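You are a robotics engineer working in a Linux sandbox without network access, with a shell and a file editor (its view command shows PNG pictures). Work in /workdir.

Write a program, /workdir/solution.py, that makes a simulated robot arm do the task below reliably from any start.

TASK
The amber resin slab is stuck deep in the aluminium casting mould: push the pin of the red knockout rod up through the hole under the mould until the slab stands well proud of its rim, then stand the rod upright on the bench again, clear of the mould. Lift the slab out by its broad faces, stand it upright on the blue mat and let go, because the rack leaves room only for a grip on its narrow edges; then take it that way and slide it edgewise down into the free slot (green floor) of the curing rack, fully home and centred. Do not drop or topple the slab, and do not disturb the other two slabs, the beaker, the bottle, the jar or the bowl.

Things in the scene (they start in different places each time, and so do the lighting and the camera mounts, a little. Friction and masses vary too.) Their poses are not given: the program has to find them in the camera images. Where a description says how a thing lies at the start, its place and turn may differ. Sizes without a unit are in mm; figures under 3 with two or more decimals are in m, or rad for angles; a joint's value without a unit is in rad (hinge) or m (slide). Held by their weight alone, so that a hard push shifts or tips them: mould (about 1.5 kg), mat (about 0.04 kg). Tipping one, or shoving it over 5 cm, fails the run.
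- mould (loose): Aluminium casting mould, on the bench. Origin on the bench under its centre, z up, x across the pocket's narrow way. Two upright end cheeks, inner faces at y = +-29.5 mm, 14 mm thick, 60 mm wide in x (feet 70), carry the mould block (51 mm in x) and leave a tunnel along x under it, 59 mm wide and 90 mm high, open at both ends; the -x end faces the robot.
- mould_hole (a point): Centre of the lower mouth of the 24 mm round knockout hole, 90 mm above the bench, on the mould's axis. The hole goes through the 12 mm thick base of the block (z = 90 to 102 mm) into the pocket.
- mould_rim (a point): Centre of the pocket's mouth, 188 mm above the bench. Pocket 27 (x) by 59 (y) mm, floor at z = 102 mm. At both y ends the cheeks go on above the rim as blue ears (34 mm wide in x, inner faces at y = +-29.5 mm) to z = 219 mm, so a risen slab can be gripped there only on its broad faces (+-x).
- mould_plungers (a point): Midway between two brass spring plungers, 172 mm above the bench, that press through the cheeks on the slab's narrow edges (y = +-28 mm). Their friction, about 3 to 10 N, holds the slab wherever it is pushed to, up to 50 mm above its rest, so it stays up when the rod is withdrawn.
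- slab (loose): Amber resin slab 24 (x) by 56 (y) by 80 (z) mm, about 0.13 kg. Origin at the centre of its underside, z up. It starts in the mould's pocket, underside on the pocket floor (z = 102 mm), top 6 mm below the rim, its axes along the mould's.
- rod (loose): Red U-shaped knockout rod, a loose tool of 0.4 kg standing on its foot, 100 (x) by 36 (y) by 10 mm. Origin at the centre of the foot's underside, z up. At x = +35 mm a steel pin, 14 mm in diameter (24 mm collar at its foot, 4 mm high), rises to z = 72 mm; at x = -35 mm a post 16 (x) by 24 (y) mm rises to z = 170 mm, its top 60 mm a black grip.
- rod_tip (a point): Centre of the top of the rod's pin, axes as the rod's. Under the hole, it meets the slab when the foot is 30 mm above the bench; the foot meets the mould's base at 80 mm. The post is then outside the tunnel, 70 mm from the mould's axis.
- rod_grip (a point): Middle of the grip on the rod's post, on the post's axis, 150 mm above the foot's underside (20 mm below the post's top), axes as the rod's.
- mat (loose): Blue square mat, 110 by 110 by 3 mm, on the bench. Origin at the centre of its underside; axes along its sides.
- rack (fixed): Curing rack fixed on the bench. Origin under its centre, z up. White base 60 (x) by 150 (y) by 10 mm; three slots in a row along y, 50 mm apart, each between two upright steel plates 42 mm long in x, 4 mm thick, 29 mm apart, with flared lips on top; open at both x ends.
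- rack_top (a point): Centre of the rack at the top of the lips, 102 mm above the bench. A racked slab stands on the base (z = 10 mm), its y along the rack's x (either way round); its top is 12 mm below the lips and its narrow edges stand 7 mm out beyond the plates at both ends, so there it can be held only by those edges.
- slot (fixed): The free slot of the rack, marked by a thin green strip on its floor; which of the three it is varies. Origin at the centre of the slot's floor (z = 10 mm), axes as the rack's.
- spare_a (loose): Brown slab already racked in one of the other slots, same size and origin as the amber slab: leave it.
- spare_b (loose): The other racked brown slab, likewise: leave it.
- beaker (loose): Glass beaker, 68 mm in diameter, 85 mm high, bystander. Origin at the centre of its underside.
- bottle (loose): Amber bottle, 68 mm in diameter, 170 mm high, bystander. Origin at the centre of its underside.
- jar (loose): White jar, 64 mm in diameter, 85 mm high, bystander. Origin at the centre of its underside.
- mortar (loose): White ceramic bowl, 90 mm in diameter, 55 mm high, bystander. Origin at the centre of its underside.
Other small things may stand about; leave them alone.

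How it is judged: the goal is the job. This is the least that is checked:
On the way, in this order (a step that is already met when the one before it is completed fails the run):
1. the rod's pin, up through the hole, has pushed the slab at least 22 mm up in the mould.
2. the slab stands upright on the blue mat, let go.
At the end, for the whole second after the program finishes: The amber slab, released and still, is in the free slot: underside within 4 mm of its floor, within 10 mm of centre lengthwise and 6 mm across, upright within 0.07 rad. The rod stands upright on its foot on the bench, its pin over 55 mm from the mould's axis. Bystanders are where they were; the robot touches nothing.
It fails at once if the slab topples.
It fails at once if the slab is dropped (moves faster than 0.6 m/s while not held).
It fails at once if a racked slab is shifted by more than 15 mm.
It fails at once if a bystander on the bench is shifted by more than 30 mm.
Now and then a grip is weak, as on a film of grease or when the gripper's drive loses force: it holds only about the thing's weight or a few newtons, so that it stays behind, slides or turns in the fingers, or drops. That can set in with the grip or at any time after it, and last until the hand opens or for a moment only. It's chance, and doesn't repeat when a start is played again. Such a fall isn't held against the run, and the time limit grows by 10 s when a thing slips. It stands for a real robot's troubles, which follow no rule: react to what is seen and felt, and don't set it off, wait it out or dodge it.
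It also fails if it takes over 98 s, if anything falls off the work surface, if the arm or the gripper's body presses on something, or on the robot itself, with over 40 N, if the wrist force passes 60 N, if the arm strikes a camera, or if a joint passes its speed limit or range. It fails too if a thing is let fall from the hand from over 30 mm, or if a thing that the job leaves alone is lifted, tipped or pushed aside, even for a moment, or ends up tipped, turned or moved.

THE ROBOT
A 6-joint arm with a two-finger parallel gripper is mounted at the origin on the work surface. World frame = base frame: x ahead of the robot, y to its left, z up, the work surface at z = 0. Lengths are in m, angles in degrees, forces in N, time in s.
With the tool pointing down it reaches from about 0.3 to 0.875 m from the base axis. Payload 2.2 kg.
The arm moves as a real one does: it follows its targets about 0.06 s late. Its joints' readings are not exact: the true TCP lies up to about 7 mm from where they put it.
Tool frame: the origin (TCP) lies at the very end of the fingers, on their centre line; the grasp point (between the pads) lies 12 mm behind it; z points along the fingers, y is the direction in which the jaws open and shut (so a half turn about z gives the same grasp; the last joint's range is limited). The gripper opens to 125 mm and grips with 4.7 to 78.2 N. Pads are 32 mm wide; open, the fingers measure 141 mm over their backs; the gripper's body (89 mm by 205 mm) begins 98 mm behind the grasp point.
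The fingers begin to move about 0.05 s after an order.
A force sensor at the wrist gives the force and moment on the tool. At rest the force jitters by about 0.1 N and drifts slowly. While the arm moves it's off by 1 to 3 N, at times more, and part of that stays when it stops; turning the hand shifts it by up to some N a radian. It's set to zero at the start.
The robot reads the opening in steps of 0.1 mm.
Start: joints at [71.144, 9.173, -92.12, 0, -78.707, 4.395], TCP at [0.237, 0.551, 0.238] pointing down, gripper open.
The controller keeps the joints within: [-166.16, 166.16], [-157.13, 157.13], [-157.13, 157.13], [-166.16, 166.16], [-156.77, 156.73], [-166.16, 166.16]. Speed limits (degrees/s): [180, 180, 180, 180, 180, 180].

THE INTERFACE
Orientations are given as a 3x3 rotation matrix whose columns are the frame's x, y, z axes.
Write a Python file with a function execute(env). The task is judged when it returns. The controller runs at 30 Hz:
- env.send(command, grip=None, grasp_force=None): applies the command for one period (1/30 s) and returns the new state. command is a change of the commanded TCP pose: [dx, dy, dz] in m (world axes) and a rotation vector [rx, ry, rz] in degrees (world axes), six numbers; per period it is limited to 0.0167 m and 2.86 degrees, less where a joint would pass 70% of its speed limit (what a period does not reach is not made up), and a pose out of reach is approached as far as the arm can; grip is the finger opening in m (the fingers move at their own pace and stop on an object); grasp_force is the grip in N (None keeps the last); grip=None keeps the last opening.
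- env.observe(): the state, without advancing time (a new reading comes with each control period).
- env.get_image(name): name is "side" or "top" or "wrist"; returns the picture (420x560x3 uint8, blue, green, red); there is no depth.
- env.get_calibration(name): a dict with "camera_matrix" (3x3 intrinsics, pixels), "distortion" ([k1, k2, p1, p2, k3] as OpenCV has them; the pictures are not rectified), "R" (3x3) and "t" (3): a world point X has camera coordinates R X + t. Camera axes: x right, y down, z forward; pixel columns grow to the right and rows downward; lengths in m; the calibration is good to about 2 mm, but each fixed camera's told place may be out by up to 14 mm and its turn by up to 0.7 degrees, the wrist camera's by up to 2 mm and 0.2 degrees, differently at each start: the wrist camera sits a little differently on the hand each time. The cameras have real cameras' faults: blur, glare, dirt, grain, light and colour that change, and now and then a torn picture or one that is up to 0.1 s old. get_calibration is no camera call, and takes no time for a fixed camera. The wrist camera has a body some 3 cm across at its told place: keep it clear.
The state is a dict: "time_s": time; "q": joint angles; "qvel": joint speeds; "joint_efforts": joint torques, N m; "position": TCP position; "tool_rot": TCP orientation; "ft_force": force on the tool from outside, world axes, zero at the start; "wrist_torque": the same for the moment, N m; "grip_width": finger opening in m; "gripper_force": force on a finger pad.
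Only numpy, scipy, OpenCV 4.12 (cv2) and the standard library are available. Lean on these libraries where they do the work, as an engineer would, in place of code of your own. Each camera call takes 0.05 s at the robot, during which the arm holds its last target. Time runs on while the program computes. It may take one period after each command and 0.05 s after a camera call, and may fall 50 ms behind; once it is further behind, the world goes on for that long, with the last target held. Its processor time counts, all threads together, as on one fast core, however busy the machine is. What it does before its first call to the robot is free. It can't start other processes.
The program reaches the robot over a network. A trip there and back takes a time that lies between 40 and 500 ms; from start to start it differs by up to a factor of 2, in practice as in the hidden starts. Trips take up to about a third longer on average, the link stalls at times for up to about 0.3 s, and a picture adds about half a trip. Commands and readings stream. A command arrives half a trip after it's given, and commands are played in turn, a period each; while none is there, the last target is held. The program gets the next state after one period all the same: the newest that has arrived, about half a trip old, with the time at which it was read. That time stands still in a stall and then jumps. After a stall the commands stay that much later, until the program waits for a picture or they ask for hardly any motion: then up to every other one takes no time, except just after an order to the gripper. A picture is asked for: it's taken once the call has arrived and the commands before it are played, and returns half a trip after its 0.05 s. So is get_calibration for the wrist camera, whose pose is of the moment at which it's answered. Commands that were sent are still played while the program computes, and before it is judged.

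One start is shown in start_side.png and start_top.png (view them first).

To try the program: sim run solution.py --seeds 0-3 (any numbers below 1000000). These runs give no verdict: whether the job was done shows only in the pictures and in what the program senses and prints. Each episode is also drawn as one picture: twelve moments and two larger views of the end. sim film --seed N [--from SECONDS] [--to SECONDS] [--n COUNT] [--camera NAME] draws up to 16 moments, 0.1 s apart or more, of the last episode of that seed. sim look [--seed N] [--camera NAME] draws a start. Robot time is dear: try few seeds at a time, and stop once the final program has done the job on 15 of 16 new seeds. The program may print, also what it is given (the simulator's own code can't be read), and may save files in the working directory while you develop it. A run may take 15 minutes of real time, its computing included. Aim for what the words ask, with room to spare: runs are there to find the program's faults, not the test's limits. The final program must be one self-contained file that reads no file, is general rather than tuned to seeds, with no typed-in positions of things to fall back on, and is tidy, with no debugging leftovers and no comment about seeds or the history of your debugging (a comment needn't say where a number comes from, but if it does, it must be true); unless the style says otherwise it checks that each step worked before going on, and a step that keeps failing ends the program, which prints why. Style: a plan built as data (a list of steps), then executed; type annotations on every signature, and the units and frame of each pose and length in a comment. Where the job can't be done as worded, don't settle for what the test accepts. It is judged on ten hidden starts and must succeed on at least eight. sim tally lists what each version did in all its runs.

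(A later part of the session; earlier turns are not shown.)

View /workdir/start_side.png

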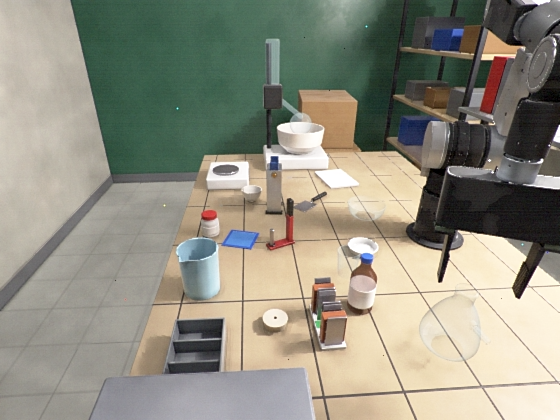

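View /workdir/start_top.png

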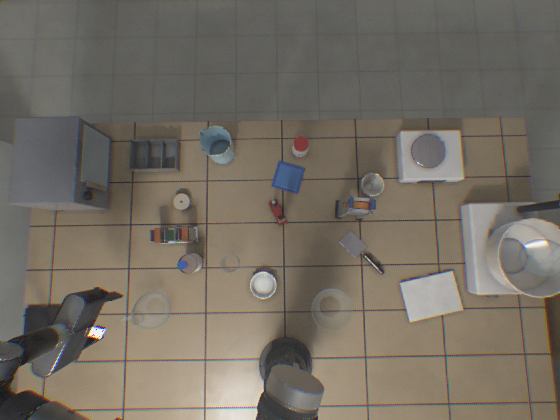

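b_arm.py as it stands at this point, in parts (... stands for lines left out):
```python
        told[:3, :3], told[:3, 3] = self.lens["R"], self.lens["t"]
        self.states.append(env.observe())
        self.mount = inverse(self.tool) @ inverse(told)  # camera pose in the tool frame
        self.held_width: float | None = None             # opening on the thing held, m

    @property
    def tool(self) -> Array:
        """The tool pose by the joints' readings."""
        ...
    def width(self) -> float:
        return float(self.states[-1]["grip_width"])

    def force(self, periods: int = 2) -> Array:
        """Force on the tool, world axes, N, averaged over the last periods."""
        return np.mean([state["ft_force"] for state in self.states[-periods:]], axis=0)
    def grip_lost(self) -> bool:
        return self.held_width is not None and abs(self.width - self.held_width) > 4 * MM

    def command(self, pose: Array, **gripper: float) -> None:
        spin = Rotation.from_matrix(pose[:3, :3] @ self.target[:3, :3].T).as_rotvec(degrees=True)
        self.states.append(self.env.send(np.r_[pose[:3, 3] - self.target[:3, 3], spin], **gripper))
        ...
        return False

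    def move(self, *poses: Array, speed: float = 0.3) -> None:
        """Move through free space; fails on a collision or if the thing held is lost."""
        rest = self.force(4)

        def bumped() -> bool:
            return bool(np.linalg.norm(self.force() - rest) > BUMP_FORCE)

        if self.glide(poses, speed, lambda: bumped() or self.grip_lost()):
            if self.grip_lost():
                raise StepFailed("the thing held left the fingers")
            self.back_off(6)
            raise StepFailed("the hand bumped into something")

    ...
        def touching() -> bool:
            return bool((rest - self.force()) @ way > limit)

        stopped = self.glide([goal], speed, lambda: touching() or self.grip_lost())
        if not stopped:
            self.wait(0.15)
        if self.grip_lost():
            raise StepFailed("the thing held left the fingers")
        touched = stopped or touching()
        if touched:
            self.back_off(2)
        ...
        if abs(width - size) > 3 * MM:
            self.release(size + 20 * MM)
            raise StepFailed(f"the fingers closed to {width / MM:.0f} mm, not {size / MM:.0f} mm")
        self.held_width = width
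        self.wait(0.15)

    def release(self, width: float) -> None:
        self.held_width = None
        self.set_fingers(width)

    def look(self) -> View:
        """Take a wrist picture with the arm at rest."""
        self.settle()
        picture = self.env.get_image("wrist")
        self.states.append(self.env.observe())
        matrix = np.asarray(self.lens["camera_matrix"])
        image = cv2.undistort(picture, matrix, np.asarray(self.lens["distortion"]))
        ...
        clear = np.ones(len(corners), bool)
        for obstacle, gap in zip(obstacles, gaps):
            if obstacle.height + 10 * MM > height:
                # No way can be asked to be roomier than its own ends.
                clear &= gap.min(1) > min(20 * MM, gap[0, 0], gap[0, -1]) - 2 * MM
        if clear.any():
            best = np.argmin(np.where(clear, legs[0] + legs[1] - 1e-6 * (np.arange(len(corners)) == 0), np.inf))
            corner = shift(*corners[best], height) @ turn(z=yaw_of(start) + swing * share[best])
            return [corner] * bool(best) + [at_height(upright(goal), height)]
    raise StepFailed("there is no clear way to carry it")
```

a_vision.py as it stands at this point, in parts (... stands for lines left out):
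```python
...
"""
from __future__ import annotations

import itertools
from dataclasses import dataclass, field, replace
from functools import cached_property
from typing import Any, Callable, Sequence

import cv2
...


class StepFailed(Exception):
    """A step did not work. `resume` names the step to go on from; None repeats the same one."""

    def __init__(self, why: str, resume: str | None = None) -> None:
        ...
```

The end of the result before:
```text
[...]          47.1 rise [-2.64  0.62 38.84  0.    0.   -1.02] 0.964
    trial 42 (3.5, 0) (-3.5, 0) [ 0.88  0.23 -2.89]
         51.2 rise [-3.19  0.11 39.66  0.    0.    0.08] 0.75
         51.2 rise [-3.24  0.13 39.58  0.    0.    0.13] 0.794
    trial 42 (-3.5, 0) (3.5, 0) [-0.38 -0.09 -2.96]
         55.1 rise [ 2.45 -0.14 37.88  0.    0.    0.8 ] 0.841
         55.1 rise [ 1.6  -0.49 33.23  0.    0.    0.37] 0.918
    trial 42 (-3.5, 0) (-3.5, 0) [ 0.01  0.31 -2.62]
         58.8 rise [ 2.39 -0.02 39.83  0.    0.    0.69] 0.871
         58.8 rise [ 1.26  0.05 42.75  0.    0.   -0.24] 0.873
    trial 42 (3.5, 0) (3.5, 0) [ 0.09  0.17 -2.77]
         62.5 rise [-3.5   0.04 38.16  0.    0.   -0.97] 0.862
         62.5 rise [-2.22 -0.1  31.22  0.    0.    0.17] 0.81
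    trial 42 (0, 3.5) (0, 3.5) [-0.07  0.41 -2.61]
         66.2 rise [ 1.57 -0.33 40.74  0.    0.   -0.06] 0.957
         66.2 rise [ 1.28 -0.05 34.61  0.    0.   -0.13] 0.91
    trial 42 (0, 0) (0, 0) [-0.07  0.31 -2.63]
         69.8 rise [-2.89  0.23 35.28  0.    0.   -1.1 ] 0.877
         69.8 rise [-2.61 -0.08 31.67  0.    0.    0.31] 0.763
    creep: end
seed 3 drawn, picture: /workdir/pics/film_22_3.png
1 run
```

```bash
cd /workdir; python3 - <<'E'
s=open('b_arm.py').read()
s=s.replace('''        self.held_width: float | None = None             # opening on the thing held, m
''','''        self.held_width: float | None = None             # opening on the thing held, m
        self.least_force = 0.0                           # pad force below which the grip is weak, N
''')
s=s.replace('''    def command(self''','''    def grip_failing(self) -> bool:
        pad_force = max(state["gripper_force"] for state in self.states[-2:])
        return self.grip_lost() or pad_force < self.least_force

    def check_grip(self) -> None:
        if self.grip_failing():
            raise StepFailed("the thing left the fingers" if self.grip_lost() else "the grip went weak")

    def command(self''')
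a=s.index('        if self.glide(poses, speed, lambda: bumped()'); b=s.index('            self.back_off(6)')
s=s[:a]+'''        if self.glide(poses, speed, lambda: bumped() or self.grip_failing()):
            self.check_grip()
'''+s[b:]
s=s.replace("fails on a collision or if the thing held is lost","fails on a collision or if the grip does")
s=s.replace('''touching() or self.grip_lost())
        if not stopped:
            self.wait(0.15)
        if self.grip_lost():
            raise StepFailed("the thing held left the fingers")
''','''touching() or self.grip_failing())
        if not stopped:
            self.wait(0.1)
        self.check_grip()
''')
s=s.replace('''        self.held_width = width
        self.wait(0.15)
''','''        self.held_width, self.least_force = width, force / 2
''').replace('''        self.held_width = None
        self.set''','''        self.held_width, self.least_force = None, 0.0
        self.set''')
s=s.replace('''        self.settle()
        picture''','''        self.settle()
        self.check_grip()
        picture''')
s=s.replace('''                # No way can be asked to be roomier than its own ends.
                clear &= gap.min(1) > min(20 * MM, gap[0, 0], gap[0, -1]) - 2 * MM''','''                # No way can be asked to be roomier than its own ends, but the goal must be free.
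                clear &= gap.min(1) > min(20 * MM, gap[0, 0], max(gap[0, -1], 3 * MM)) - 2 * MM''')
s=s.replace('''            best = np.argmin(np.where(clear, legs[0] + legs[1] - 1e-6 * (np.arange(len(corners)) == 0), np.inf))
''','''            best = 0 if clear[0] else np.argmin(np.where(clear, legs[0] + legs[1], np.inf))
''')
open('b_arm.py','w').write(s)
E
cat > c_job.py <<'E'

# ------------------------------------------------------------------------------------- the job

SURVEY_STOPS = ((0.55, 0.30), (0.55, 0.08), (0.55, -0.14))  # TCP x, y that show the whole reach, m
SURVEY_Z = 0.42        # TCP height for the survey, m
SAFE_Z = 0.26          # TCP height above everything within reach, m
GOOD_FIT = 0.6         # least support of an outline that is believed

ROD_GRIP = pointing_down(-0.035, 0.0, 0.128, -90.0)  # tool pose in the rod's frame
ROD_TIP = shift(0.035, 0.0, 0.072)                   # top of the pin in the rod's frame
ROD_DISCS = np.array([(x, 0.0, 0.021) for x in (-0.033, -0.011, 0.011, 0.033)])  # cover the foot, m
ROD_OPENING = 0.042    # finger opening round the post, m
ROD_CARRY_HEIGHTS = (0.032, 0.070, 0.100, 0.118)     # of the foot above the bench, m
TUNNEL_MOUTH = shift(-0.094)                         # rod pose before the tunnel, mould frame
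# The pin top's way into the tunnel: x, y, z in the mould's frame (m), and the tilt (degrees)
# that lifts the foot's tail over low things lying before the mould.
TUNNEL_WAY = ((-0.043, 0.0, 0.083, 10.0), (-0.018, 0.0, 0.083, 10.0), (0.0, 0.0, 0.083, 5.0))
IN_HOLE = (0.0, 0.0, 0.097, 0.0)                     # likewise, just short of the slab
SLAB_REST = 0.102      # height of the slab's underside in the mould's frame at the start, m
PUSH = 0.042           # how far the slab is pushed up, m
WELL_PROUD = 0.030     # least rise of the slab that counts as pushed up, m
LEAST_RISE = 0.020     # least rise at which the fingers can still take it, m
# Where the pin ends each try at the push: x, y in the mould's frame, m. If the slab sinks after
# a straight push, leaning it on a wall of the pocket helps the plungers hold it.
PUSH_ENDS = ((0.0, 0.0),) + ((-0.0035, 0.0), (0.0, -0.0035), (0.0, 0.0035)) * 2

SLAB_HEIGHT = 0.080    # m
SLAB_DISCS = np.array([(0.0, 0.0, 0.042)])           # covers the slab and the fingers on it, m
SLAB_CARRY_HEIGHTS = (0.122, 0.188, 0.240)           # of its underside above the bench, m
FACE_OPENING = 0.046   # finger opening round the broad faces, m
EDGE_OPENING = 0.080   # finger opening round the narrow edges, m
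DEEP_GRIP = 0.034      # how far the fingers reach down the narrow edges, m
SHALLOW_GRIP = 0.019   # the same where the gripper's body must pass over the bottle or the rod, m


@dataclass
class Job:
    """What is known so far. Poses are in the world frame as the arm's readings have it."""
    arm: Arm
    mould: Array = field(init=False)
    rod: Array = field(init=False)
    rod_home: Array = field(init=False)   # where the rod stood at the start
    mat: Array = field(init=False)
    rack: Array = field(init=False)
    free_y: float = field(init=False)     # the free slot's y in the rack's frame, m
    slab: Array = field(init=False)
    in_hand: Array = field(init=False)    # pose of the thing held, in the tool frame
    vessels: list[Obstacle] = field(default_factory=list)
    bottle_found: bool = False
    slab_rise: float = 0.0                # of the slab above its rest in the mould, m
    been_on_mat: bool = False

    def held(self) -> Array:
        """Where the thing held is at the commanded tool pose."""
        return self.arm.target @ self.in_hand

    def tool_for(self, pose: Array) -> Array:
        """The tool pose that puts the thing held at a pose."""
        return pose @ inverse(self.in_hand)

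    def fixtures(self) -> Shape:
        """The mould and the rack, which may hide other things; world frame."""
        return Shape(MOULD.solids).placed(self.mould) + Shape(rack_shape(self.free_y).solids).placed(self.rack)

    def obstacles(self, with_rod: bool = True) -> list[Obstacle]:
        things = [Obstacle(self.mould, 0.035, 0.057, 0.0, 0.188),
                  Obstacle(self.mould, 0.017, 0.044, 0.0, 0.226),
                  Obstacle(self.rack, 0.030, 0.075, 0.0, 0.102), *self.vessels]
        return things + [Obstacle(self.rod @ shift(-0.035), 0.008, 0.012, 0.0, 0.170)] * with_rod

    def pin_in_mould(self, rod: Array) -> Array:
        """The pin top's place in the mould's frame, m."""
        return (inverse(self.mould) @ rod @ ROD_TIP)[:3, 3]

    def in_tunnel(self, rod: Array) -> bool:
        x, y, _ = self.pin_in_mould(rod)
        return bool(abs(x) < 0.050 and abs(y) < 0.025)

    def slots(self) -> list[Array]:
        """The racked slab's pose, either way round."""
        return [self.rack @ shift(0.0, self.free_y, RACK_FLOOR) @ turn(z=yaw) for yaw in (-90.0, 90.0)]


def best_fit(fits: Iterable[Fit]) -> Fit:
    return max(fits, key=lambda fit: fit.support)


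def believed(fit: Fit, name: str, least: float = GOOD_FIT) -> Array:
    if fit.support < least:
        raise StepFailed(f"the {name} is not seen where it should be (match {fit.support:.2f})")
    return fit.pose


def sight(job: Job, name: str, fitter: Callable[[View], Fit]) -> tuple[Array, View]:
    """A thing's pose from a picture taken now, or from a second one if the first is bad."""
    view = job.arm.look()
    fit = fitter(view)
    if fit.support < GOOD_FIT:
        view = job.arm.look()
        fit = fitter(view)
    return believed(fit, name), view


def travel(arm: Arm, goal: Array) -> None:
    """Take the empty hand to a tool pose at SAFE_Z or higher, rising first if need be."""
    if arm.target[2, 3] < SAFE_Z - 0.01:
        arm.move(at_height(arm.target, SAFE_Z), at_height(arm.target, SAFE_Z + 0.01), goal)
    else:
        arm.move(goal)


def measure(job: Job, name: str, shape: Shape, guess: Array, hover: Array, opening: float,
            blockers: Shape = Shape()) -> Array:
    """Pose of a standing thing from two pictures: one from straight above it, then one from
    `hover` (a tool pose in the thing's frame), where the hand is left with `opening` (m)."""
    arm = job.arm
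    travel(arm, at_height(guess @ hover, SAFE_Z) @ shift(-arm.mount[0, 3]))
    arm.command(arm.target, grip=opening)
    rough, above = sight(job, name, lambda view: fit_shape([view], shape, guess, (10, 10, 4, 0, 0, 8), blockers))
    arm.move(at_height(rough @ hover, SAFE_Z), rough @ hover, speed=0.25)
    return sight(job, name, lambda view: fit_shape([above, view], shape, rough, (2, 2, 5, 0, 0, 2), blockers))[0]


def overlook(job: Job, place: Array) -> list[View]:
    """Two pictures from high up of the bench round a pose."""
    views = []
    for side in (-0.05, 0.05):
        travel(job.arm, pointing_down(place[0, 3] - 0.03, place[1, 3] + side, SURVEY_Z - 0.08, 0.0))
        job.arm.command(job.arm.target, grip=0.125)
        views.append(job.arm.look())
    return views


def spot_rod(views: Sequence[View]) -> Array:
    rod = believed(find_patches(views, ROD_PATCHES, range(-180, 180, 8)), "rod", 0.2)
    return best_fit(fit_shape(views, ROD, rod @ turn(z=yaw), (6, 6, 0, 0, 0, 6)) for yaw in (0.0, 180.0)).pose


def survey(job: Job) -> None:
    """Find everything roughly, from high above the bench."""
    arm = job.arm
    views = []
    for x, y in SURVEY_STOPS:
        travel(arm, pointing_down(x, y, SURVEY_Z, 0.0))
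        views.append(arm.look())
        arm.target = arm.tool  # at rest the arm stands on its target, which was only guessed so far
    views = arm.trim_mount(views)
    job.mat = believed(find_patches(views, MAT_PATCHES, range(-45, 45, 6)), "mat", 0.4)
    job.mould = believed(find_patches(views, MOULD_PATCHES, range(-60, 61, 6)), "mould", 0.25)
    job.rod = job.rod_home = spot_rod(views)
    racks = {y: find_patches(views, rack_patches(y), range(-60, 61, 6)) for y in SLOT_PLACES}
    job.free_y = max(racks, key=lambda y: racks[y].support)
    job.rack = believed(racks[job.free_y], "rack", 0.25)
    note("survey", job.mat, job.mould, job.rod, job.rack, [round(racks[y].support, 2) for y in racks])

    known = np.array([pose[:2, 3] for pose in (job.mat, job.mould, job.rod, job.rack)])
    job.vessels = [Obstacle(pose, 0.0, 0.0, (radius + 3) * MM, height * MM)
                   for radius, height in ((33, 85), (43, 55)) for pose in find_rims(views, radius, height)
                   if np.linalg.norm(known - pose[:2, 3], axis=1).min() > 0.065]
    bottle = find_patches(views, BOTTLE_PATCHES, [0.0])
    job.bottle_found = bottle.support > 0.5
    job.vessels += [Obstacle(bottle.pose, 0.0, 0.0, 0.034, 0.170)] * job.bottle_found


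def measure_mould(job: Job) -> None:
    job.mould = measure(job, "mould", MOULD, job.mould, pointing_down(0.0, 0.0, SAFE_Z, -90.0), 0.125)


# The rod.

def reach_for_rod(job: Job) -> None:
    job.rod = measure(job, "rod", ROD, job.rod, shift(z=0.070) @ ROD_GRIP, ROD_OPENING, job.fixtures())
    job.arm.move(job.rod @ ROD_GRIP, speed=0.12)


def see_rod_standing(job: Job, spread: float) -> View:
    """Measure the rod on the bench afresh, up to `spread` (mm) from where it was."""
    job.rod, view = sight(job, "rod", lambda view: fit_shape(
        [view], ROD, job.rod, (spread, spread, 0, 0, 0, 4), job.fixtures()))
    return view


def check_rod_held(job: Job) -> None:
    """Fail unless the rod still sits in the fingers as it did."""
    rod, view = sight(job, "rod", lambda view: fit_shape(
        [view], ROD, view.tool @ job.in_hand, (1, 5, 8, 3, 0, 0), job.fixtures()))
    moved = inverse(view.tool @ job.in_hand @ ROD_TIP) @ rod @ ROD_TIP
    note("rod held", moved)
    if np.linalg.norm(moved[:2, 3]) > 2.8 * MM or abs(moved[2, 3]) > 5 * MM:
        raise StepFailed("the rod has slipped in the fingers")


def lift_rod(job: Job) -> None:
    """Grip the post across its thin way, so that the pads bear the push's moment flat on."""
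    arm = job.arm
    arm.grasp(0.016, 75.0)
    job.in_hand = inverse(see_rod_standing(job, 3).tool) @ job.rod
    note("rod in hand", ROD_GRIP @ job.in_hand)
    arm.move(shift(z=0.011 if job.in_tunnel(job.rod) else 0.030) @ arm.target, speed=0.08)
    check_rod_held(job)


def carry_rod(job: Job, goal: Array) -> None:
    way = plan_carry(job.held(), goal, ROD_DISCS, ROD_CARRY_HEIGHTS, job.obstacles(with_rod=False))
    note("way", *way)
    if way[0][2, 3] > job.held()[2, 3] + 0.01:
        job.arm.move(job.tool_for(at_height(job.held(), way[0][2, 3])), speed=0.15)
    for pose in way:
        job.arm.move(job.tool_for(pose), speed=0.18)


def pin_at(job: Job, x: float, y: float, z: float, tilt: float = 0.0) -> Array:
    """The tool pose that puts the pin's top at x, y, z (m, mould frame) with a tilt in degrees."""
    return job.tool_for(job.mould @ shift(x, y, z) @ turn(y=tilt) @ inverse(ROD_TIP))


def bring_pin_under_hole(job: Job) -> None:
    if job.slab_rise > WELL_PROUD:
        return
    if job.in_tunnel(job.held()):
        job.arm.move(pin_at(job, *TUNNEL_WAY[-1]), speed=0.04)
        return
    carry_rod(job, job.mould @ TUNNEL_MOUTH)
    job.arm.move(pin_at(job, *TUNNEL_WAY[0]), speed=0.10)
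    check_rod_held(job)
    job.arm.move(*[pin_at(job, *stop) for stop in TUNNEL_WAY[1:]], speed=0.05)


def fit_slab_in_mould(job: Job, view: View) -> Fit:
    """The slab at whatever height it stands in the mould."""
    return best_fit(fit_shape([view], SLAB, job.mould @ shift(z=SLAB_REST + rise), (2.5, 1, 5, 0, 0, 3),
                              Shape(MOULD.solids).placed(job.mould))
                    for rise in np.arange(0.006, 0.070, 0.009))


def rise_of(job: Job, slab: Array) -> float:
    """How far a slab pose is above its rest in the mould, m."""
    return float(slab[2, 3] - job.mould[2, 3] - SLAB_REST)


def slab_stays_up(job: Job) -> bool:
    """Whether two pictures, a moment apart, show the slab well proud and not sinking."""
    first = job.arm.look()
    before = fit_slab_in_mould(job, first)
    job.arm.wait(0.3)
    # Both heights are found the same way, so that they share their errors.
    before, after = (fit_shape([view], SLAB, before.pose, (0, 0, 9, 0, 0, 0), Shape(MOULD.solids).placed(job.mould))
                     for view in (first, job.arm.look()))
    note("stays", rise_of(job, before.pose), before.support, rise_of(job, after.pose), after.support)
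    stays = (min(before.support, after.support) > GOOD_FIT and rise_of(job, after.pose) > WELL_PROUD
             and before.pose[2, 3] - after.pose[2, 3] < 2 * MM)
    job.slab_rise = rise_of(job, after.pose) if stays else 0.0
    return stays


def push_slab_up(job: Job) -> None:
    if job.slab_rise > WELL_PROUD:
        return
    arm, top = job.arm, SLAB_REST + PUSH
    arm.settle()
    empty = arm.force(4)[2]
    if arm.feel(pin_at(job, *IN_HOLE), 0.02, 6.0):
        raise StepFailed("the pin missed the hole", resume="measure the mould")
    for x, y in PUSH_ENDS:
        if x or y:
            arm.move(pin_at(job, 0.0, 0.0, top - 0.004), speed=0.03)
        arm.feel(pin_at(job, x, y, top), 0.012 if x or y else 0.03, 18.0)
        load = empty - arm.force(4)[2]
        arm.move(pin_at(job, x, y, top - 0.012), speed=0.04)
        note("load", load)
        if slab_stays_up(job):
            break
        check_rod_held(job)
        print("the slab does not stay up: pushing it again")
    else:
        raise StepFailed("the plungers do not hold the slab up")
    if arm.feel(pin_at(job, *IN_HOLE), 0.05, 10.0) or arm.feel(pin_at(job, *TUNNEL_WAY[-1]), 0.04, 10.0):
        raise StepFailed("the rod met the bench early, so it has slipped")


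def lower_rod(job: Job) -> None:
    """Set the rod down on the bench right where it is and open the fingers."""
    arm = job.arm
    arm.least_force = 0.0
    place = at_height(upright(job.held()), job.rod[2, 3])
    job.rod = place
    if not arm.feel(job.tool_for(shift(z=0.005) @ place), 0.04, 6.0):
        arm.feel(job.tool_for(shift(z=-0.005) @ place), 0.01, 4.0)
    arm.release(ROD_OPENING)


def stand_rod(job: Job) -> None:
    """Draw the rod out of the tunnel and stand it where it was found."""
    arm = job.arm
    if job.in_tunnel(job.held()):
        pin_x = job.pin_in_mould(job.held())[0]
        way_out = [stop for stop in TUNNEL_WAY[:0:-1] if stop[0] < pin_x - 2 * MM] + [TUNNEL_WAY[0]]
        arm.move(*[pin_at(job, *stop) for stop in way_out], speed=0.06)
        arm.move(job.tool_for(job.mould @ shift(z=ROD_CARRY_HEIGHTS[0]) @ TUNNEL_MOUTH), speed=0.10)
    carry_rod(job, job.rod_home)
    if job.held()[2, 3] > 0.045:
        arm.move(job.tool_for(at_height(job.held(), 0.045)), speed=0.15)
    lower_rod(job)
    arm.move(shift(z=0.070) @ arm.target, speed=0.2)
    see_rod_standing(job, 6)
    if np.linalg.norm(job.pin_in_mould(job.rod)[:2]) < 0.060:
        raise StepFailed("the rod stands too near the mould")


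def recover_rod(job: Job) -> str:
    """Get the rod standing on the bench and let go of it, ready for a fresh grip."""
    arm = job.arm
    if arm.held_width is None:
        job.rod = spot_rod(overlook(job, job.rod))
        return "reach for the rod"
    try:
        lower_rod(job)
        see_rod_standing(job, 8)
        arm.move(job.rod @ ROD_GRIP, speed=0.06)
        return "lift the rod"
    except StepFailed:
        arm.release(ROD_OPENING)
        return "reach for the rod"


# The slab.

def seated(job: Job, slab: Array) -> Array:
    """A gripped slab's pose in the tool frame. The jaws centre and square it, which leaves only
    its place along the pads to be taken from its pose before the grip."""
    loose = inverse(job.arm.tool) @ slab
    return shift(loose[0, 3], 0.0, loose[2, 3]) @ turn(z=90.0 * round(yaw_of(loose) / 90.0)) @ turn(x=180.0)


def see_slab_held(job: Job) -> float:
    """Measure how the slab sits in the fingers; returns how far its underside has slipped, m.
    Between flat pads it can only slide in their plane and swing about the jaws' axis."""
    def fitter(view: View) -> Fit:
        return best_fit(fit_shape([view], shape, view.tool @ shift(z=drop), (4, 0.5, 4, 0, 8, 0), job.fixtures())
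                        for drop in np.arange(0.0, SLAB_HEIGHT - job.in_hand[2, 3], 0.007))

    shape = SLAB.placed(job.in_hand)
    moved, view = sight(job, "slab", fitter)
    now = inverse(view.tool) @ moved @ job.in_hand
    slip = float(np.linalg.norm(now[:3, 3] - job.in_hand[:3, 3]))
    note("slab held", inverse(job.in_hand) @ now)
    if slip > 3 * MM:
        job.in_hand = now
    return slip


def reach_for_faces(job: Job) -> None:
    arm = job.arm
    travel(arm, job.mould @ pointing_down(0.0, 0.0, SAFE_Z + 0.005, -90.0))
    arm.command(arm.target, grip=0.110)
    risen = Shape(SLAB.solids).placed(job.mould @ shift(z=SLAB_REST + job.slab_rise))
    job.mould, view = sight(job, "mould", lambda view: fit_shape([view], MOULD, job.mould, (5, 5, 0, 0, 0, 4), risen))
    slab = fit_slab_in_mould(job, view)
    job.slab_rise = rise_of(job, slab.pose) if slab.support > GOOD_FIT else 0.0
    note("rise", job.slab_rise, slab.support)
    if job.slab_rise < LEAST_RISE:
        raise StepFailed("the slab has sunk back into the mould", resume="reach for the rod")
    job.slab = job.mould @ shift(z=SLAB_REST + job.slab_rise)
    arm.command(arm.target, grip=FACE_OPENING)
    arm.move(job.mould @ pointing_down(0.0, 0.0, 0.194, -90.0), speed=0.10)


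def lift_by_faces(job: Job) -> None:
    arm = job.arm
    arm.grasp(0.024, 60.0)
    job.in_hand = seated(job, job.slab)
    arm.move(job.tool_for(at_height(job.held(), job.mould[2, 3] + 0.165)), speed=0.06)
    if see_slab_held(job) > 5 * MM:
        raise StepFailed("the slab has slipped in the fingers")
    arm.move(job.tool_for(at_height(job.held(), job.mould[2, 3] + 0.232)), speed=0.10)


def recover_in_mould(job: Job) -> str:
    """Give the slab back to the plungers and let go of it."""
    arm = job.arm
    arm.least_force = 0.0
    if arm.held_width is not None and not arm.grip_lost() and rise_of(job, job.held()) > PUSH + 0.006:
        with suppress(StepFailed):
            arm.feel(job.tool_for(at_height(job.held(), job.mould[2, 3] + SLAB_REST + PUSH + 0.004)), 0.05, 10.0)
    arm.release(FACE_OPENING)
    return "reach for the broad faces"


def edge_grips(job: Job) -> list[Array]:
    """The two tool poses, in the slab's frame, that grip its narrow edges as deep as there is
    room for at the rack."""
    def grips(depth: float) -> list[Array]:
        return [pointing_down(0.0, 0.0, SLAB_HEIGHT - depth, yaw) for yaw in (0.0, 180.0)]

    room = min(hand_gap(job.slots()[0] @ grip, job.obstacles()) for grip in grips(DEEP_GRIP))
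    return grips(DEEP_GRIP if job.bottle_found and room > 0.015 else SHALLOW_GRIP)


def grip_cost(job: Job, tool: Array) -> float:
    """How badly a tool pose suits: tight for the gripper's body, or far round the last joint."""
    wrist = abs(wrap(yaw_of(tool) - np.degrees(np.arctan2(tool[1, 3], tool[0, 3]))))
    crowding = max(0.0, 0.025 - hand_gap(tool, job.obstacles()))
    return 50 * crowding / MM + abs(yaw_of(tool) + 90.0) + 1e4 * (wrist > 150 or abs(yaw_of(tool)) > 170)


def lower_slab(job: Job, place: Array, opening: float) -> None:
    """Lower the slab onto what is under `place` until it is felt, and open to `opening` (m)."""
    arm = job.arm
    if not (arm.feel(job.tool_for(shift(z=0.006) @ place), 0.04, 6.0)
            or arm.feel(job.tool_for(shift(z=-0.010) @ place), 0.01, 4.0)):
        print("the slab's landing was not felt")
    note("slab down", inverse(place) @ job.held())
    job.slab = place
    arm.release(opening)


def stand_slab_on_mat(job: Job) -> None:
    """Stand the slab where, and turned so that, the hand has room for both grips."""
    arm, grips = job.arm, edge_grips(job)
    arm.least_force = 0.0  # from here on the mat is the nearest safe place, however the grip is

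    def cost(place: Array) -> float:
        return (grip_cost(job, job.tool_for(place)) + min(grip_cost(job, place @ grip) for grip in grips)
                + np.linalg.norm(place[:2, 3] - job.mat[:2, 3]) / MM)

    spots = [apply(job.mat, np.array([x, y, 0.003])) for x in (-0.018, 0.0, 0.018) for y in (-0.018, 0.0, 0.018)]
    place = min((shift(*spot) @ turn(z=yaw) for spot in spots for yaw in range(-180, 180, 15)), key=cost)
    note("place", place, cost(place))
    arm.move(job.tool_for(at_height(place, job.held()[2, 3])), speed=0.2)
    arm.move(job.tool_for(shift(z=0.036) @ place), speed=0.2)
    with suppress(StepFailed):  # unseen, it is still safely lowered by feel
        if see_slab_held(job) > 3 * MM:
            arm.move(job.tool_for(at_height(place, max(job.held()[2, 3], 0.020))), speed=0.05)
    lower_slab(job, place, FACE_OPENING + 0.006)
    job.been_on_mat = True
    arm.move(shift(z=0.06) @ arm.target, speed=0.2)


def edge_grip(job: Job) -> Array:
    """The better of the two grips on the standing slab's narrow edges, in its frame."""
    return min(edge_grips(job), key=lambda grip: grip_cost(job, job.slab @ grip))


def reach_for_edges(job: Job) -> None:
    grip = edge_grip(job)
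    job.slab = measure(job, "slab", SLAB, job.slab, at_height(grip, SLAB_HEIGHT + 0.025), EDGE_OPENING, job.fixtures())
    note("slab on mat", job.slab, grip)
    job.arm.move(job.slab @ grip, speed=0.10)


def see_slab_standing(job: Job, spread: float) -> None:
    """Measure the standing slab afresh, up to `spread` (mm) from where it was."""
    job.slab = sight(job, "slab", lambda view: fit_shape(
        [view], SLAB, job.slab, (spread, spread, 0, 0, 0, 4), job.fixtures()))[0]


def lift_by_edges(job: Job) -> None:
    arm = job.arm
    arm.grasp(0.056, 60.0)
    job.in_hand = seated(job, job.slab)
    see_slab_standing(job, 3)
    job.in_hand = seated(job, job.slab)
    arm.move(shift(z=0.012) @ arm.target, speed=0.06)
    if see_slab_held(job) > 4 * MM:
        raise StepFailed("the slab has slipped in the fingers")
    arm.move(job.tool_for(at_height(job.held(), SLAB_CARRY_HEIGHTS[0])), speed=0.15)


def recover_on_mat(job: Job) -> str:
    """Stand the slab back where it was and let go of it, ready for a fresh grip."""
    arm = job.arm
    arm.least_force = 0.0
    if arm.held_width is None:
        return recover_fallen_slab(job)
    try:
        if job.held()[2, 3] > 0.045 and not arm.grip_lost():
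            arm.move(job.tool_for(at_height(job.held(), 0.040)), speed=0.15)
        lower_slab(job, job.slab, EDGE_OPENING)
        see_slab_standing(job, 6)
        grip = min(edge_grips(job), key=lambda grip: abs(wrap(yaw_of(job.slab @ grip) - yaw_of(arm.target))))
        arm.move(job.slab @ grip, speed=0.06)
        return "lift the slab by its narrow edges"
    except StepFailed:
        arm.release(EDGE_OPENING)
        return "reach for the narrow edges"


def slot_pose(job: Job) -> Array:
    """The racked slab's pose, the way round that brings the camera to the rack's -y side."""
    return min(job.slots(), key=lambda pose: abs(wrap(yaw_of(job.tool_for(pose)) - yaw_of(job.rack) + 90.0)))


def bring_slab_over_slot(job: Job) -> None:
    """Measure the rack first from beside the slot, the slab out of the way, then from above it."""
    arm, rack = job.arm, rack_shape(job.free_y)
    arm.least_force = 0.0  # from here on the slot is the nearest safe place, however the grip is
    beside = job.rack @ shift(y=0.060 - job.free_y / 2) @ inverse(job.rack) @ slot_pose(job)
    way = plan_carry(job.held(), beside, SLAB_DISCS, SLAB_CARRY_HEIGHTS, job.obstacles())
    note("way", *way)
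    height = way[0][2, 3]
    if height > job.held()[2, 3] + 0.005:
        arm.move(job.tool_for(at_height(job.held(), height)), speed=0.15)
    arm.move(*[job.tool_for(pose) for pose in way], speed=0.2)
    job.rack, aside = sight(job, "rack", lambda view: fit_shape(
        [view], rack, job.rack, (10, 10, 4, 0, 0, 8), SLAB.placed(job.held())))
    arm.move(job.tool_for(at_height(slot_pose(job), height)),
             job.tool_for(at_height(slot_pose(job), SLAB_CARRY_HEIGHTS[0])), speed=0.15)
    job.rack = sight(job, "rack", lambda view: fit_shape(
        [aside, view], rack, job.rack, (2, 2, 4, 0, 0, 2), SLAB.placed(job.held())))[0]
    note("rack", job.rack)
    see_slab_held(job)


def slide_slab_home(job: Job) -> None:
    arm, home = job.arm, slot_pose(job)
    arm.move(job.tool_for(shift(z=0.100) @ home), speed=0.05)
    if arm.feel(job.tool_for(shift(z=0.040) @ home), 0.035, 8.0):
        raise StepFailed("the slab caught on the rack")
    lower_slab(job, home, EDGE_OPENING - 0.004)
    arm.move(at_height(arm.target, 0.140), speed=0.15)


def check_racked(job: Job) -> None:
    job.slab = sight(job, "slab", lambda view: fit_shape(
        [view], SLAB, job.slab, (3, 12, 6, 0, 0, 4), job.fixtures()))[0]
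    across, along, up = (inverse(job.slots()[0]) @ job.slab)[:3, 3]
    note("final", inverse(job.slots()[0]) @ job.slab)
    if abs(across) > 4 * MM or abs(along) > 6 * MM or abs(up) > 4 * MM:
        raise StepFailed(f"the slab is {across / MM:.0f} mm across, {along / MM:.0f} mm along and "
                         f"{up / MM:.0f} mm up from home", resume="reach for the narrow edges")


def recover_in_transit(job: Job) -> str:
    """Go on with the slab if it is still held; else look for it."""
    arm = job.arm
    if arm.held_width is None or arm.grip_lost():
        return recover_fallen_slab(job)
    if not job.been_on_mat:
        arm.move(job.tool_for(at_height(job.held(), SLAB_CARRY_HEIGHTS[-1])), speed=0.1)
        return "stand the slab on the mat"
    arm.move(job.tool_for(at_height(job.held(), SLAB_CARRY_HEIGHTS[0])), speed=0.1)
    return "bring the slab over the slot"


def recover_fallen_slab(job: Job) -> str:
    raise StepFailed("the slab has fallen")


def start_over(job: Job) -> str:
    job.arm.release(0.125)
    return "survey the bench"


# ------------------------------------------------------------------------------------ the plan

@dataclass(frozen=True)
class Step:
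    """`action` does and checks the step; after a failure `recover` makes things safe and names
    the step to go on from."""
    name: str
    action: Callable[[Job], None]
    recover: Callable[[Job], str]


PLAN = [
    Step("survey the bench", survey, start_over),
    Step("measure the mould", measure_mould, start_over),
    Step("reach for the rod", reach_for_rod, recover_rod),
    Step("lift the rod", lift_rod, recover_rod),
    Step("bring the pin under the hole", bring_pin_under_hole, recover_rod),
    Step("push the slab up", push_slab_up, recover_rod),
    Step("stand the rod on the bench", stand_rod, recover_rod),
    Step("reach for the broad faces", reach_for_faces, recover_in_mould),
    Step("lift the slab by its broad faces", lift_by_faces, recover_in_mould),
    Step("stand the slab on the mat", stand_slab_on_mat, recover_in_transit),
    Step("reach for the narrow edges", reach_for_edges, recover_on_mat),
    Step("lift the slab by its narrow edges", lift_by_edges, recover_on_mat),
    Step("bring the slab over the slot", bring_slab_over_slot, recover_in_transit),
    Step("slide the slab home", slide_slab_home, recover_in_transit),
    Step("check the racked slab", check_racked, recover_in_transit),
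]
MOST_FAILURES = 3  # of one step


def execute(env: Any) -> None:
    """Run the plan, recovering from failed steps until one has failed too often."""
    job = Job(Arm(env))
    names = [step.name for step in PLAN]
    failures: Counter[str] = Counter()
    index = 0
    while index < len(PLAN):
        step = PLAN[index]
        try:
            step.action(job)
            print(f"{job.arm.time:5.1f} s  done: {step.name}")
            index += 1
        except StepFailed as failure:
            print(f"{job.arm.time:5.1f} s  failed: {step.name}: {failure}")
            failures[step.name] += 1
            if failures[step.name] > MOST_FAILURES:
                print(f"giving up: '{step.name}' keeps failing")
                return
            try:
                resume = step.recover(job)
            except StepFailed as worse:
                print(f"giving up: no way to recover, because {worse}")
                return
            index = names.index(failure.resume or resume)
    print("the slab is racked and the rod stands clear")
E
python3 - <<'E'
s=open('/workdir/a_vision.py').read()
s=s.replace("import itertools\n","import itertools\nfrom collections import Counter\nfrom contextlib import suppress\n").replace("Callable, Sequence","Callable, Iterable, Sequence")
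s=s.replace("`resume` names the step to go on from; None repeats the same one.","`resume` names the step to go on from, if not the usual one.")
open('/workdir/a_vision.py','w').write(s)
s=open('/workdir/b_arm.py').read()
s=s.replace('''    def force(self''','''    @property
    def time(self) -> float:
        return float(self.states[-1]["time_s"])

    def force(self''')
open('/workdir/b_arm.py','w').write(s)
E
bash run.sh 3,20,9,7,8,10 | grep -v -e "done: \(surv\|meas\|reach\|bring\|lift\|slide\)" -e drawn
```

```text
seed 3: stopped at 118.01 s: out of time (118.01 s, 1.54 s of it while the program computed)
  peaks (forces smoothed over 0.04 s; joint_speed as a share of its limit): {'wrist_N': 12.19, 'joint_speed': 0.43}
  printed:
    KEY 11052
         6.0 survey [673.  76.   0.   0.   0.  15.] [ 535. -134.    0.    0.    0.    6.] [556.34  13.67   0.     0.     0.    18.  ] [577. 265.   0.   0.   0.  -6.] [0.62, 0.39, 0.52]
         15.7 rod in hand [ 0.08  0.3   0.   -0.04  0.01 -0.  ]
     16.1 s  failed: lift the rod: the grip went weak
         19.0 rod in hand [ 0.12  0.36  0.18 -0.05 -0.01  0.29]
         20.3 rod held [ 0.03 -0.01 -1.19 -0.01 -0.    0.  ]
         20.3 way [438.34 -72.3   32.     0.     0.     8.59] [ 440.97 -138.83   32.      0.      0.      3.56]
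         24.1 rod held [ 0.33 -0.29 -1.05  0.14  0.    0.  ]
         29.3 load 2.988
         30.6 stays 0.036 0.926 0.03 0.939
         31.0 rod held [ 0.    0.53 -1.97  0.39  0.    0.  ]
    the slab does not stay up: pushing it again
         33.0 load 2.181
         34.2 stays 0.043 0.917 0.039 0.776
         34.6 rod held [ 0.06  0.39 -2.33  0.24  0.   -0.  ]
    the slab does not stay up: pushing it again
         36.6 load 2.872
         37.8 stays 0.04 0.931 0.04 0.966
     39.8 s  done: push the slab up
         41.8 way [438.65 -62.58  32.     0.     0.     8.65] [556.34  13.67  32.     0.     0.    18.  ]
     48.5 s  done: stand the rod on the bench
         50.6 rise 0.042 0.95
     53.5 s  failed: lift the slab by its broad faces: the grip went weak
         56.2 rise 0.032 0.986
         59.5 slab held [ 0.15 -1.65 -9.29 -0.11 -0.    0.  ]
     59.5 s  failed: lift the slab by its broad faces: the slab has slipped in the fingers
         61.9 rise 0.031 0.986
     64.0 s  failed: lift the slab by its broad faces: the grip went weak
         66.1 rise 0.007 0.887
     66.1 s  failed: reach for the broad faces: the slab has sunk back into the mould
         71.9 rod in hand [ 0.09  0.18  0.04 -0.03  0.    0.35]
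         73.2 rod held [-0.02  0.14 -0.9  -0.07 -0.    0.  ]
         73.2 way [429.06 -72.59  32.     0.     0.     8.26] [ 440.62 -139.08   32.      0.      0.      3.7 ]
         77.1 rod held [ 0.35 -0.17 -0.81  0.09  0.    0.  ]
         82.3 load 3.015
         83.6 stays 0.043 0.912 0.036 0.708
         84.2 rod held [ 0.24 -0.01 -0.98  0.15  0.   -0.  ]
    the slab does not stay up: pushing it again
         86.2 load 2.373
         87.5 stays 0.039 0.896 0.034 0.879
         87.9 rod held [ 0.38 -0.4  -0.    0.12  0.   -0.  ]
    the slab does not stay up: pushing it again
         89.9 load 3.097
         91.1 stays 0.04 0.966 0.04 0.948
     93.1 s  done: push the slab up
         95.2 way [438.48 -62.7   32.     0.     0.     8.74] [556.34  13.67  32.     0.     0.    18.  ]
    101.8 s  done: stand the rod on the bench
         104.0 rise 0.042 0.987
         107.0 slab held [-0.05 -0.71 -0.09 -0.36 -0.   -0.  ]
         108.3 place [673.  76.   3.   0.   0. -30.] 90.0
         112.2 slab held [ 0.09 -0.14 -0.68  0.02  0.    0.  ]
         114.8 slab down [ 0.26  0.19 -2.17 -0.    0.    0.  ]
    116.5 s  done: stand the slab on the mat
seed 20: ran (77.02 s, 1.27 s of it while the program computed)
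  peaks (forces smoothed over 0.04 s; joint_speed as a share of its limit): {'wrist_N': 12.99, 'joint_speed': 0.36}
  printed:
    KEY -17276
         6.0 survey [676. -41.   0.   0.   0.   9.] [ 490. -263.    0.    0.    0.    0.] [486.67 -47.08   0.     0.     0.   -18.97] [610. 142.   0.   0.   0. -12.] [0.67, 0.4, 0.55]
         16.0 rod in hand [-0.65 -0.36 -0.03 -0.04 -0.    0.74]
         17.3 rod held [ 0.07  0.14 -0.45 -0.02 -0.   -0.  ]
         17.3 way [ 389.31 -204.87   70.      0.      0.     -3.07] [ 395.05 -263.62   70.      0.      0.      1.67]
         22.3 rod held [ 0.57  0.16 -0.59 -0.07 -0.    0.  ]
         27.6 load 2.984
         28.7 stays 0.047 0.937 0.045 0.836
     30.7 s  done: push the slab up
         32.7 way [ 390.86 -195.35   32.      0.      0.     -4.1 ] [486.67 -47.08  32.     0.     0.   -18.97]
     39.5 s  done: stand the rod on the bench
         41.9 rise 0.043 1.0
         45.0 slab held [-0.04  1.55 -4.45 -0.16 -0.    0.  ]
         46.3 place [676. -41.   3.   0.   0. -60.] 90.0
         50.3 slab held [-0.23 -1.43  0.92 -0.91 -0.   -0.  ]
         53.5 slab down [-0.08  0.25 -5.62  0.    0.    0.  ]
     54.7 s  done: stand the slab on the mat
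         59.7 slab on mat [675.07 -40.11  -1.19   0.     0.   -59.97] [  0.   0.  46. 180.   0.   0.]
         62.6 slab held [-0.28  0.14 -0.81 -0.   -0.01 -0.  ]
         63.9 way [ 617.28  176.24  122.     -0.     -0.   -102.  ]
         67.5 rack [612.85 140.39  -1.96   0.     0.   -11.14]
         67.9 slab held [ 0.21  0.09  0.87  0.    0.44 -0.  ]
         73.8 slab down [-0.   -0.02 -1.91 -0.   -0.    0.  ]
         75.6 final [-0.11 -0.12 -2.01  0.    0.    0.36]
     75.6 s  done: check the racked slab
    the slab is racked and the rod stands clear
seed 9: ran (81.14 s, 1.29 s of it while the program computed)
  peaks (forces smoothed over 0.04 s; joint_speed as a share of its limit): {'wrist_N': 17.39, 'joint_speed': 0.42}
  printed:
    KEY 33111
         5.8 survey [520. -32.   0.   0.   0.   9.] [ 574. -164.    0.    0.    0.   12.] [453.92  89.73   0.     0.     0.    -4.56] [454. 358.   0.   0.   0.   6.] [0.42, 0.32, 0.51]
         15.8 rod in hand [-0.26 -0.09 -0.07 -0.03 -0.01  0.47]
         17.1 rod held [ 0.1   0.23 -1.7  -0.13  0.   -0.  ]
         17.1 way [467.07 -84.43  32.     0.     0.     4.34] [ 479.7  -178.74   32.      0.      0.      9.12]
         21.2 rod held [ 0.03  0.19 -2.42 -0.26  0.   -0.  ]
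         26.5 load 3.136
         27.5 stays 0.042 0.896 0.041 0.776
     29.5 s  done: push the slab up
         31.6 way [466.81 -74.5   32.     0.     0.     3.79] [453.92  89.73  32.     0.     0.    -4.56]
     38.8 s  done: stand the rod on the bench
         41.3 rise 0.041 0.959
         44.3 slab held [0.08 2.81 0.24 1.87 0.   0.  ]
         45.6 place [499.41 -17.04   3.     0.     0.    60.  ] 1395.676
         48.9 slab held [ 0.04  0.52 -5.98 -1.13 -0.    0.  ]
         52.3 slab down [ 0.06 -0.42 -6.19  0.    0.   -0.  ]
     53.5 s  done: stand the slab on the mat
         58.5 slab on mat [501.14 -17.96   0.08   0.     0.    60.24] [  0.   0.  61.   0. 180.   0.]
         61.3 slab held [ 0.62 -0.   -4.14 -0.    0.99 -0.  ]
     61.3 s  failed: lift the slab by its narrow edges: the slab has slipped in the fingers
         63.3 slab down [ 0.04 -0.35 -3.99  0.   -0.    0.  ]
         66.0 slab held [ 0.54 -0.03 -3.51 -0.    0.69 -0.  ]
         67.3 way [493.87  71.85 122.     0.     0.    66.44] [445.12 442.53 122.     0.     0.    96.  ]
         71.7 rack [454.36 357.84  -2.76   0.     0.     8.03]
         72.1 slab held [-0.46 -0.04  1.52  0.   -0.09  0.  ]
         78.1 slab down [-0.11  0.02 -3.94  0.   -0.    0.  ]
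         79.8 final [  -0.29   -0.68   -2.01   -0.     -0.   -179.62]
     79.8 s  done: check the racked slab
    the slab is racked and the rod stands clear
seed 7: ran (75.03 s, 1.34 s of it while the program computed)
  peaks (forces smoothed over 0.04 s; joint_speed as a share of its limit): {'wrist_N': 11.9, 'joint_speed': 0.4}
  printed:
    KEY 8871
         5.9 survey [595. 115.   0.   0.   0.   3.] [ 595. -197.    0.    0.    0.   -6.] [543.69 -50.1    0.     0.     0.   -19.35] [622. 325.   0.   0.   0.  12.] [0.38, 0.6, 0.34]
         16.3 rod in hand [-0.72 -0.21 -0.04 -0.03  0.02  0.26]
         17.6 rod held [-0.05  0.35 -1.33  0.03  0.    0.  ]
         17.6 way [ 511.06 -118.13   32.      0.      0.    -12.72] [ 502.69 -188.54   32.      0.      0.     -6.06]
         21.2 rod held [ 0.3   0.01 -0.7   0.11 -0.    0.  ]
         26.4 load 2.68
         27.5 stays 0.043 0.899 0.042 0.882
     29.5 s  done: push the slab up
         31.6 way [ 513.19 -109.32   32.      0.      0.    -13.3 ] [543.69 -50.1   32.     0.     0.   -19.35]
     37.8 s  done: stand the rod on the bench
         40.0 rise 0.043 0.946
         42.8 slab held [ 0.04  0.36 -0.3   0.44  0.   -0.  ]
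         44.0 place [595. 115.   3.   0.   0. -30.] 90.0
         48.2 slab held [ 0.25  0.23 -0.47  0.22  0.    0.  ]
         51.0 slab down [ 0.08  0.26 -1.75 -0.    0.    0.  ]
     52.2 s  done: stand the slab on the mat
         57.1 slab on mat [594.58 116.45   0.15   0.     0.   -30.29] [  0.   0.  46. 180.   0.   0.]
         60.1 slab held [-0.45  0.08 -0.39  0.    0.45 -0.  ]
         61.4 way [609.53 383.69 122.     0.     0.   -78.  ]
         65.0 rack [626.78 323.57  -2.42   0.     0.    15.01]
         65.4 slab held [-1.41 -0.01 -4.55  0.   -0.19 -0.  ]
    the slab's landing was not felt
         71.8 slab down [ -0.   0. -10.  -0.   0.  -0.]
         73.7 final [ 1.15 -0.21 -1.9   0.    0.    0.53]
     73.7 s  done: check the racked slab
    the slab is racked and the rod stands clear
seed 8: ran (81.76 s, 1.49 s of it while the program computed)
  peaks (forces smoothed over 0.04 s; joint_speed as a share of its limit): {'wrist_N': 12.77, 'joint_speed': 0.45}
  printed:
    KEY -23198
         6.1 survey [667.  52.   0.   0.   0.  -3.] [616. -98.   0.   0.   0.  12.] [492.78 -24.29   0.     0.     0.   -21.03] [478. 268.   0.   0.   0.   6.] [0.38, 0.63, 0.39]
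         15.9 rod in hand [-0.75 -0.19  0.13 -0.05  0.   -0.05]
         17.2 rod held [ 0.02 -0.05 -0.09  0.24 -0.    0.  ]
         17.2 way [ 523.89 -113.29   32.      0.      0.      9.27]
         20.1 rod held [ 0.31  0.96 -3.13 -0.08  0.   -0.  ]
         25.3 load 3.027
         26.5 stays 0.041 0.731 0.04 0.75
     28.5 s  done: push the slab up
         30.5 way [492.78 -24.29  32.     0.     0.   -21.03]
     35.9 s  done: stand the rod on the bench
         38.1 rise 0.042 0.973
         41.3 slab held [0.02 3.83 1.11 3.25 0.   0.  ]
         42.5 place [685.92  69.03   3.     0.     0.   120.  ] 511.021
         46.6 slab held [ 0.1  -3.8  -4.07 -4.17 -0.   -0.  ]
         50.0 slab down [-0.04 -0.4  -5.22  0.    0.   -0.  ]
     51.3 s  done: stand the slab on the mat
         56.2 slab on mat [687.26  70.38  -1.14   0.     0.   120.24] [  0.   0.  61.   0. 180.   0.]
         58.9 slab held [ 1.01 -0.01 -3.42 -0.    0.15  0.  ]
     60.2 s  failed: lift the slab by its narrow edges: the grip went weak
         64.2 slab down [-0.09 -0.24 -0.7  -0.   -0.   -0.  ]
         67.2 slab held [ 0.3  -0.13 -1.28 -0.    0.1  -0.  ]
         68.5 way [471.73 327.67 122.     0.     0.    96.  ]
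         72.4 rack [478.67 267.06  -2.43   0.     0.     5.02]
         72.8 slab held [-2.04 -0.03  0.14 -0.    1.39 -0.  ]
         78.6 slab down [ 0.16 -0.19 -1.12  0.    0.    0.  ]
         80.3 final [  -0.65   -0.63   -1.79   -0.     -0.   -179.67]
     80.3 s  done: check the racked slab
    the slab is racked and the rod stands clear
seed 10: ran (84.62 s, 2.03 s of it while the program computed)
  peaks (forces smoothed over 0.04 s; joint_speed as a share of its limit): {'wrist_N': 13.01, 'joint_speed': 0.41}
  printed:
    KEY -10744
         6.0 survey [649. -11.   0.   0.   0.  15.] [ 637. -167.    0.    0.    0.  -12.] [457.48 167.69   0.     0.     0.    -1.83] [556. 307.   0.   0.   0.  12.] [0.37, 0.62, 0.36]
         17.9 rod in hand [-0.61 -0.37 -0.03 -0.04 -0.   -0.42]
         19.2 rod held [ 0.08 -0.26  0.35 -0.   -0.    0.  ]
         19.2 way [ 543.27 -153.52   32.      0.      0.     -8.63]
         23.2 rod held [ 0.23  0.53 -1.28  0.03 -0.   -0.  ]
         28.4 load 2.889
         29.6 stays 0.037 0.631 0.041 0.754
     31.6 s  done: push the slab up
         33.6 way [457.48 167.69  32.     0.     0.    -1.83]
     40.3 s  done: stand the rod on the bench
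         43.2 rise 0.048 0.895
         45.8 slab held [ 0.04  1.69 -6.73  1.53  0.   -0.  ]
     45.8 s  failed: lift the slab by its broad faces: the slab has slipped in the fingers
         48.4 rise 0.043 0.973
         51.4 slab held [0.04 2.65 0.15 2.14 0.   0.  ]
         52.7 place [661.73  11.05   3.     0.     0.   -15.  ] 568.315
         56.1 slab held [  0.     1.69 -13.    -0.77  -0.    -0.  ]
    the slab's landing was not felt
         59.2 slab down [  0.   0. -10.   0.   0.   0.]
     60.5 s  done: stand the slab on the mat
         65.4 slab on mat [662.19  12.92  -0.51   0.     0.   -17.19] [  0.   0.  46. 180.   0.   0.]
         68.4 slab held [-1.27  0.01 -5.51  0.   -0.98 -0.  ]
     68.4 s  failed: lift the slab by its narrow edges: the slab has slipped in the fingers
         70.7 slab down [ 0.44 -0.24 -5.33 -0.    0.   -0.  ]
         73.9 slab held [-1.19 -0.02 -5.42 -0.   -0.87 -0.  ]
     73.9 s  failed: lift the slab by its narrow edges: the slab has slipped in the fingers
         76.1 slab down [ 0.4   0.01 -5.24 -0.    0.    0.  ]
         79.2 slab held [-1.12 -0.03 -5.4   0.   -0.89  0.  ]
     79.2 s  failed: lift the slab by its narrow edges: the slab has slipped in the fingers
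         81.4 slab down [ 0.4  -0.02 -5.21 -0.    0.   -0.  ]
     83.2 s  failed: lift the slab by its narrow edges: the grip went weak
    giving up: 'lift the slab by its narrow edges' keeps failing
6 run
```

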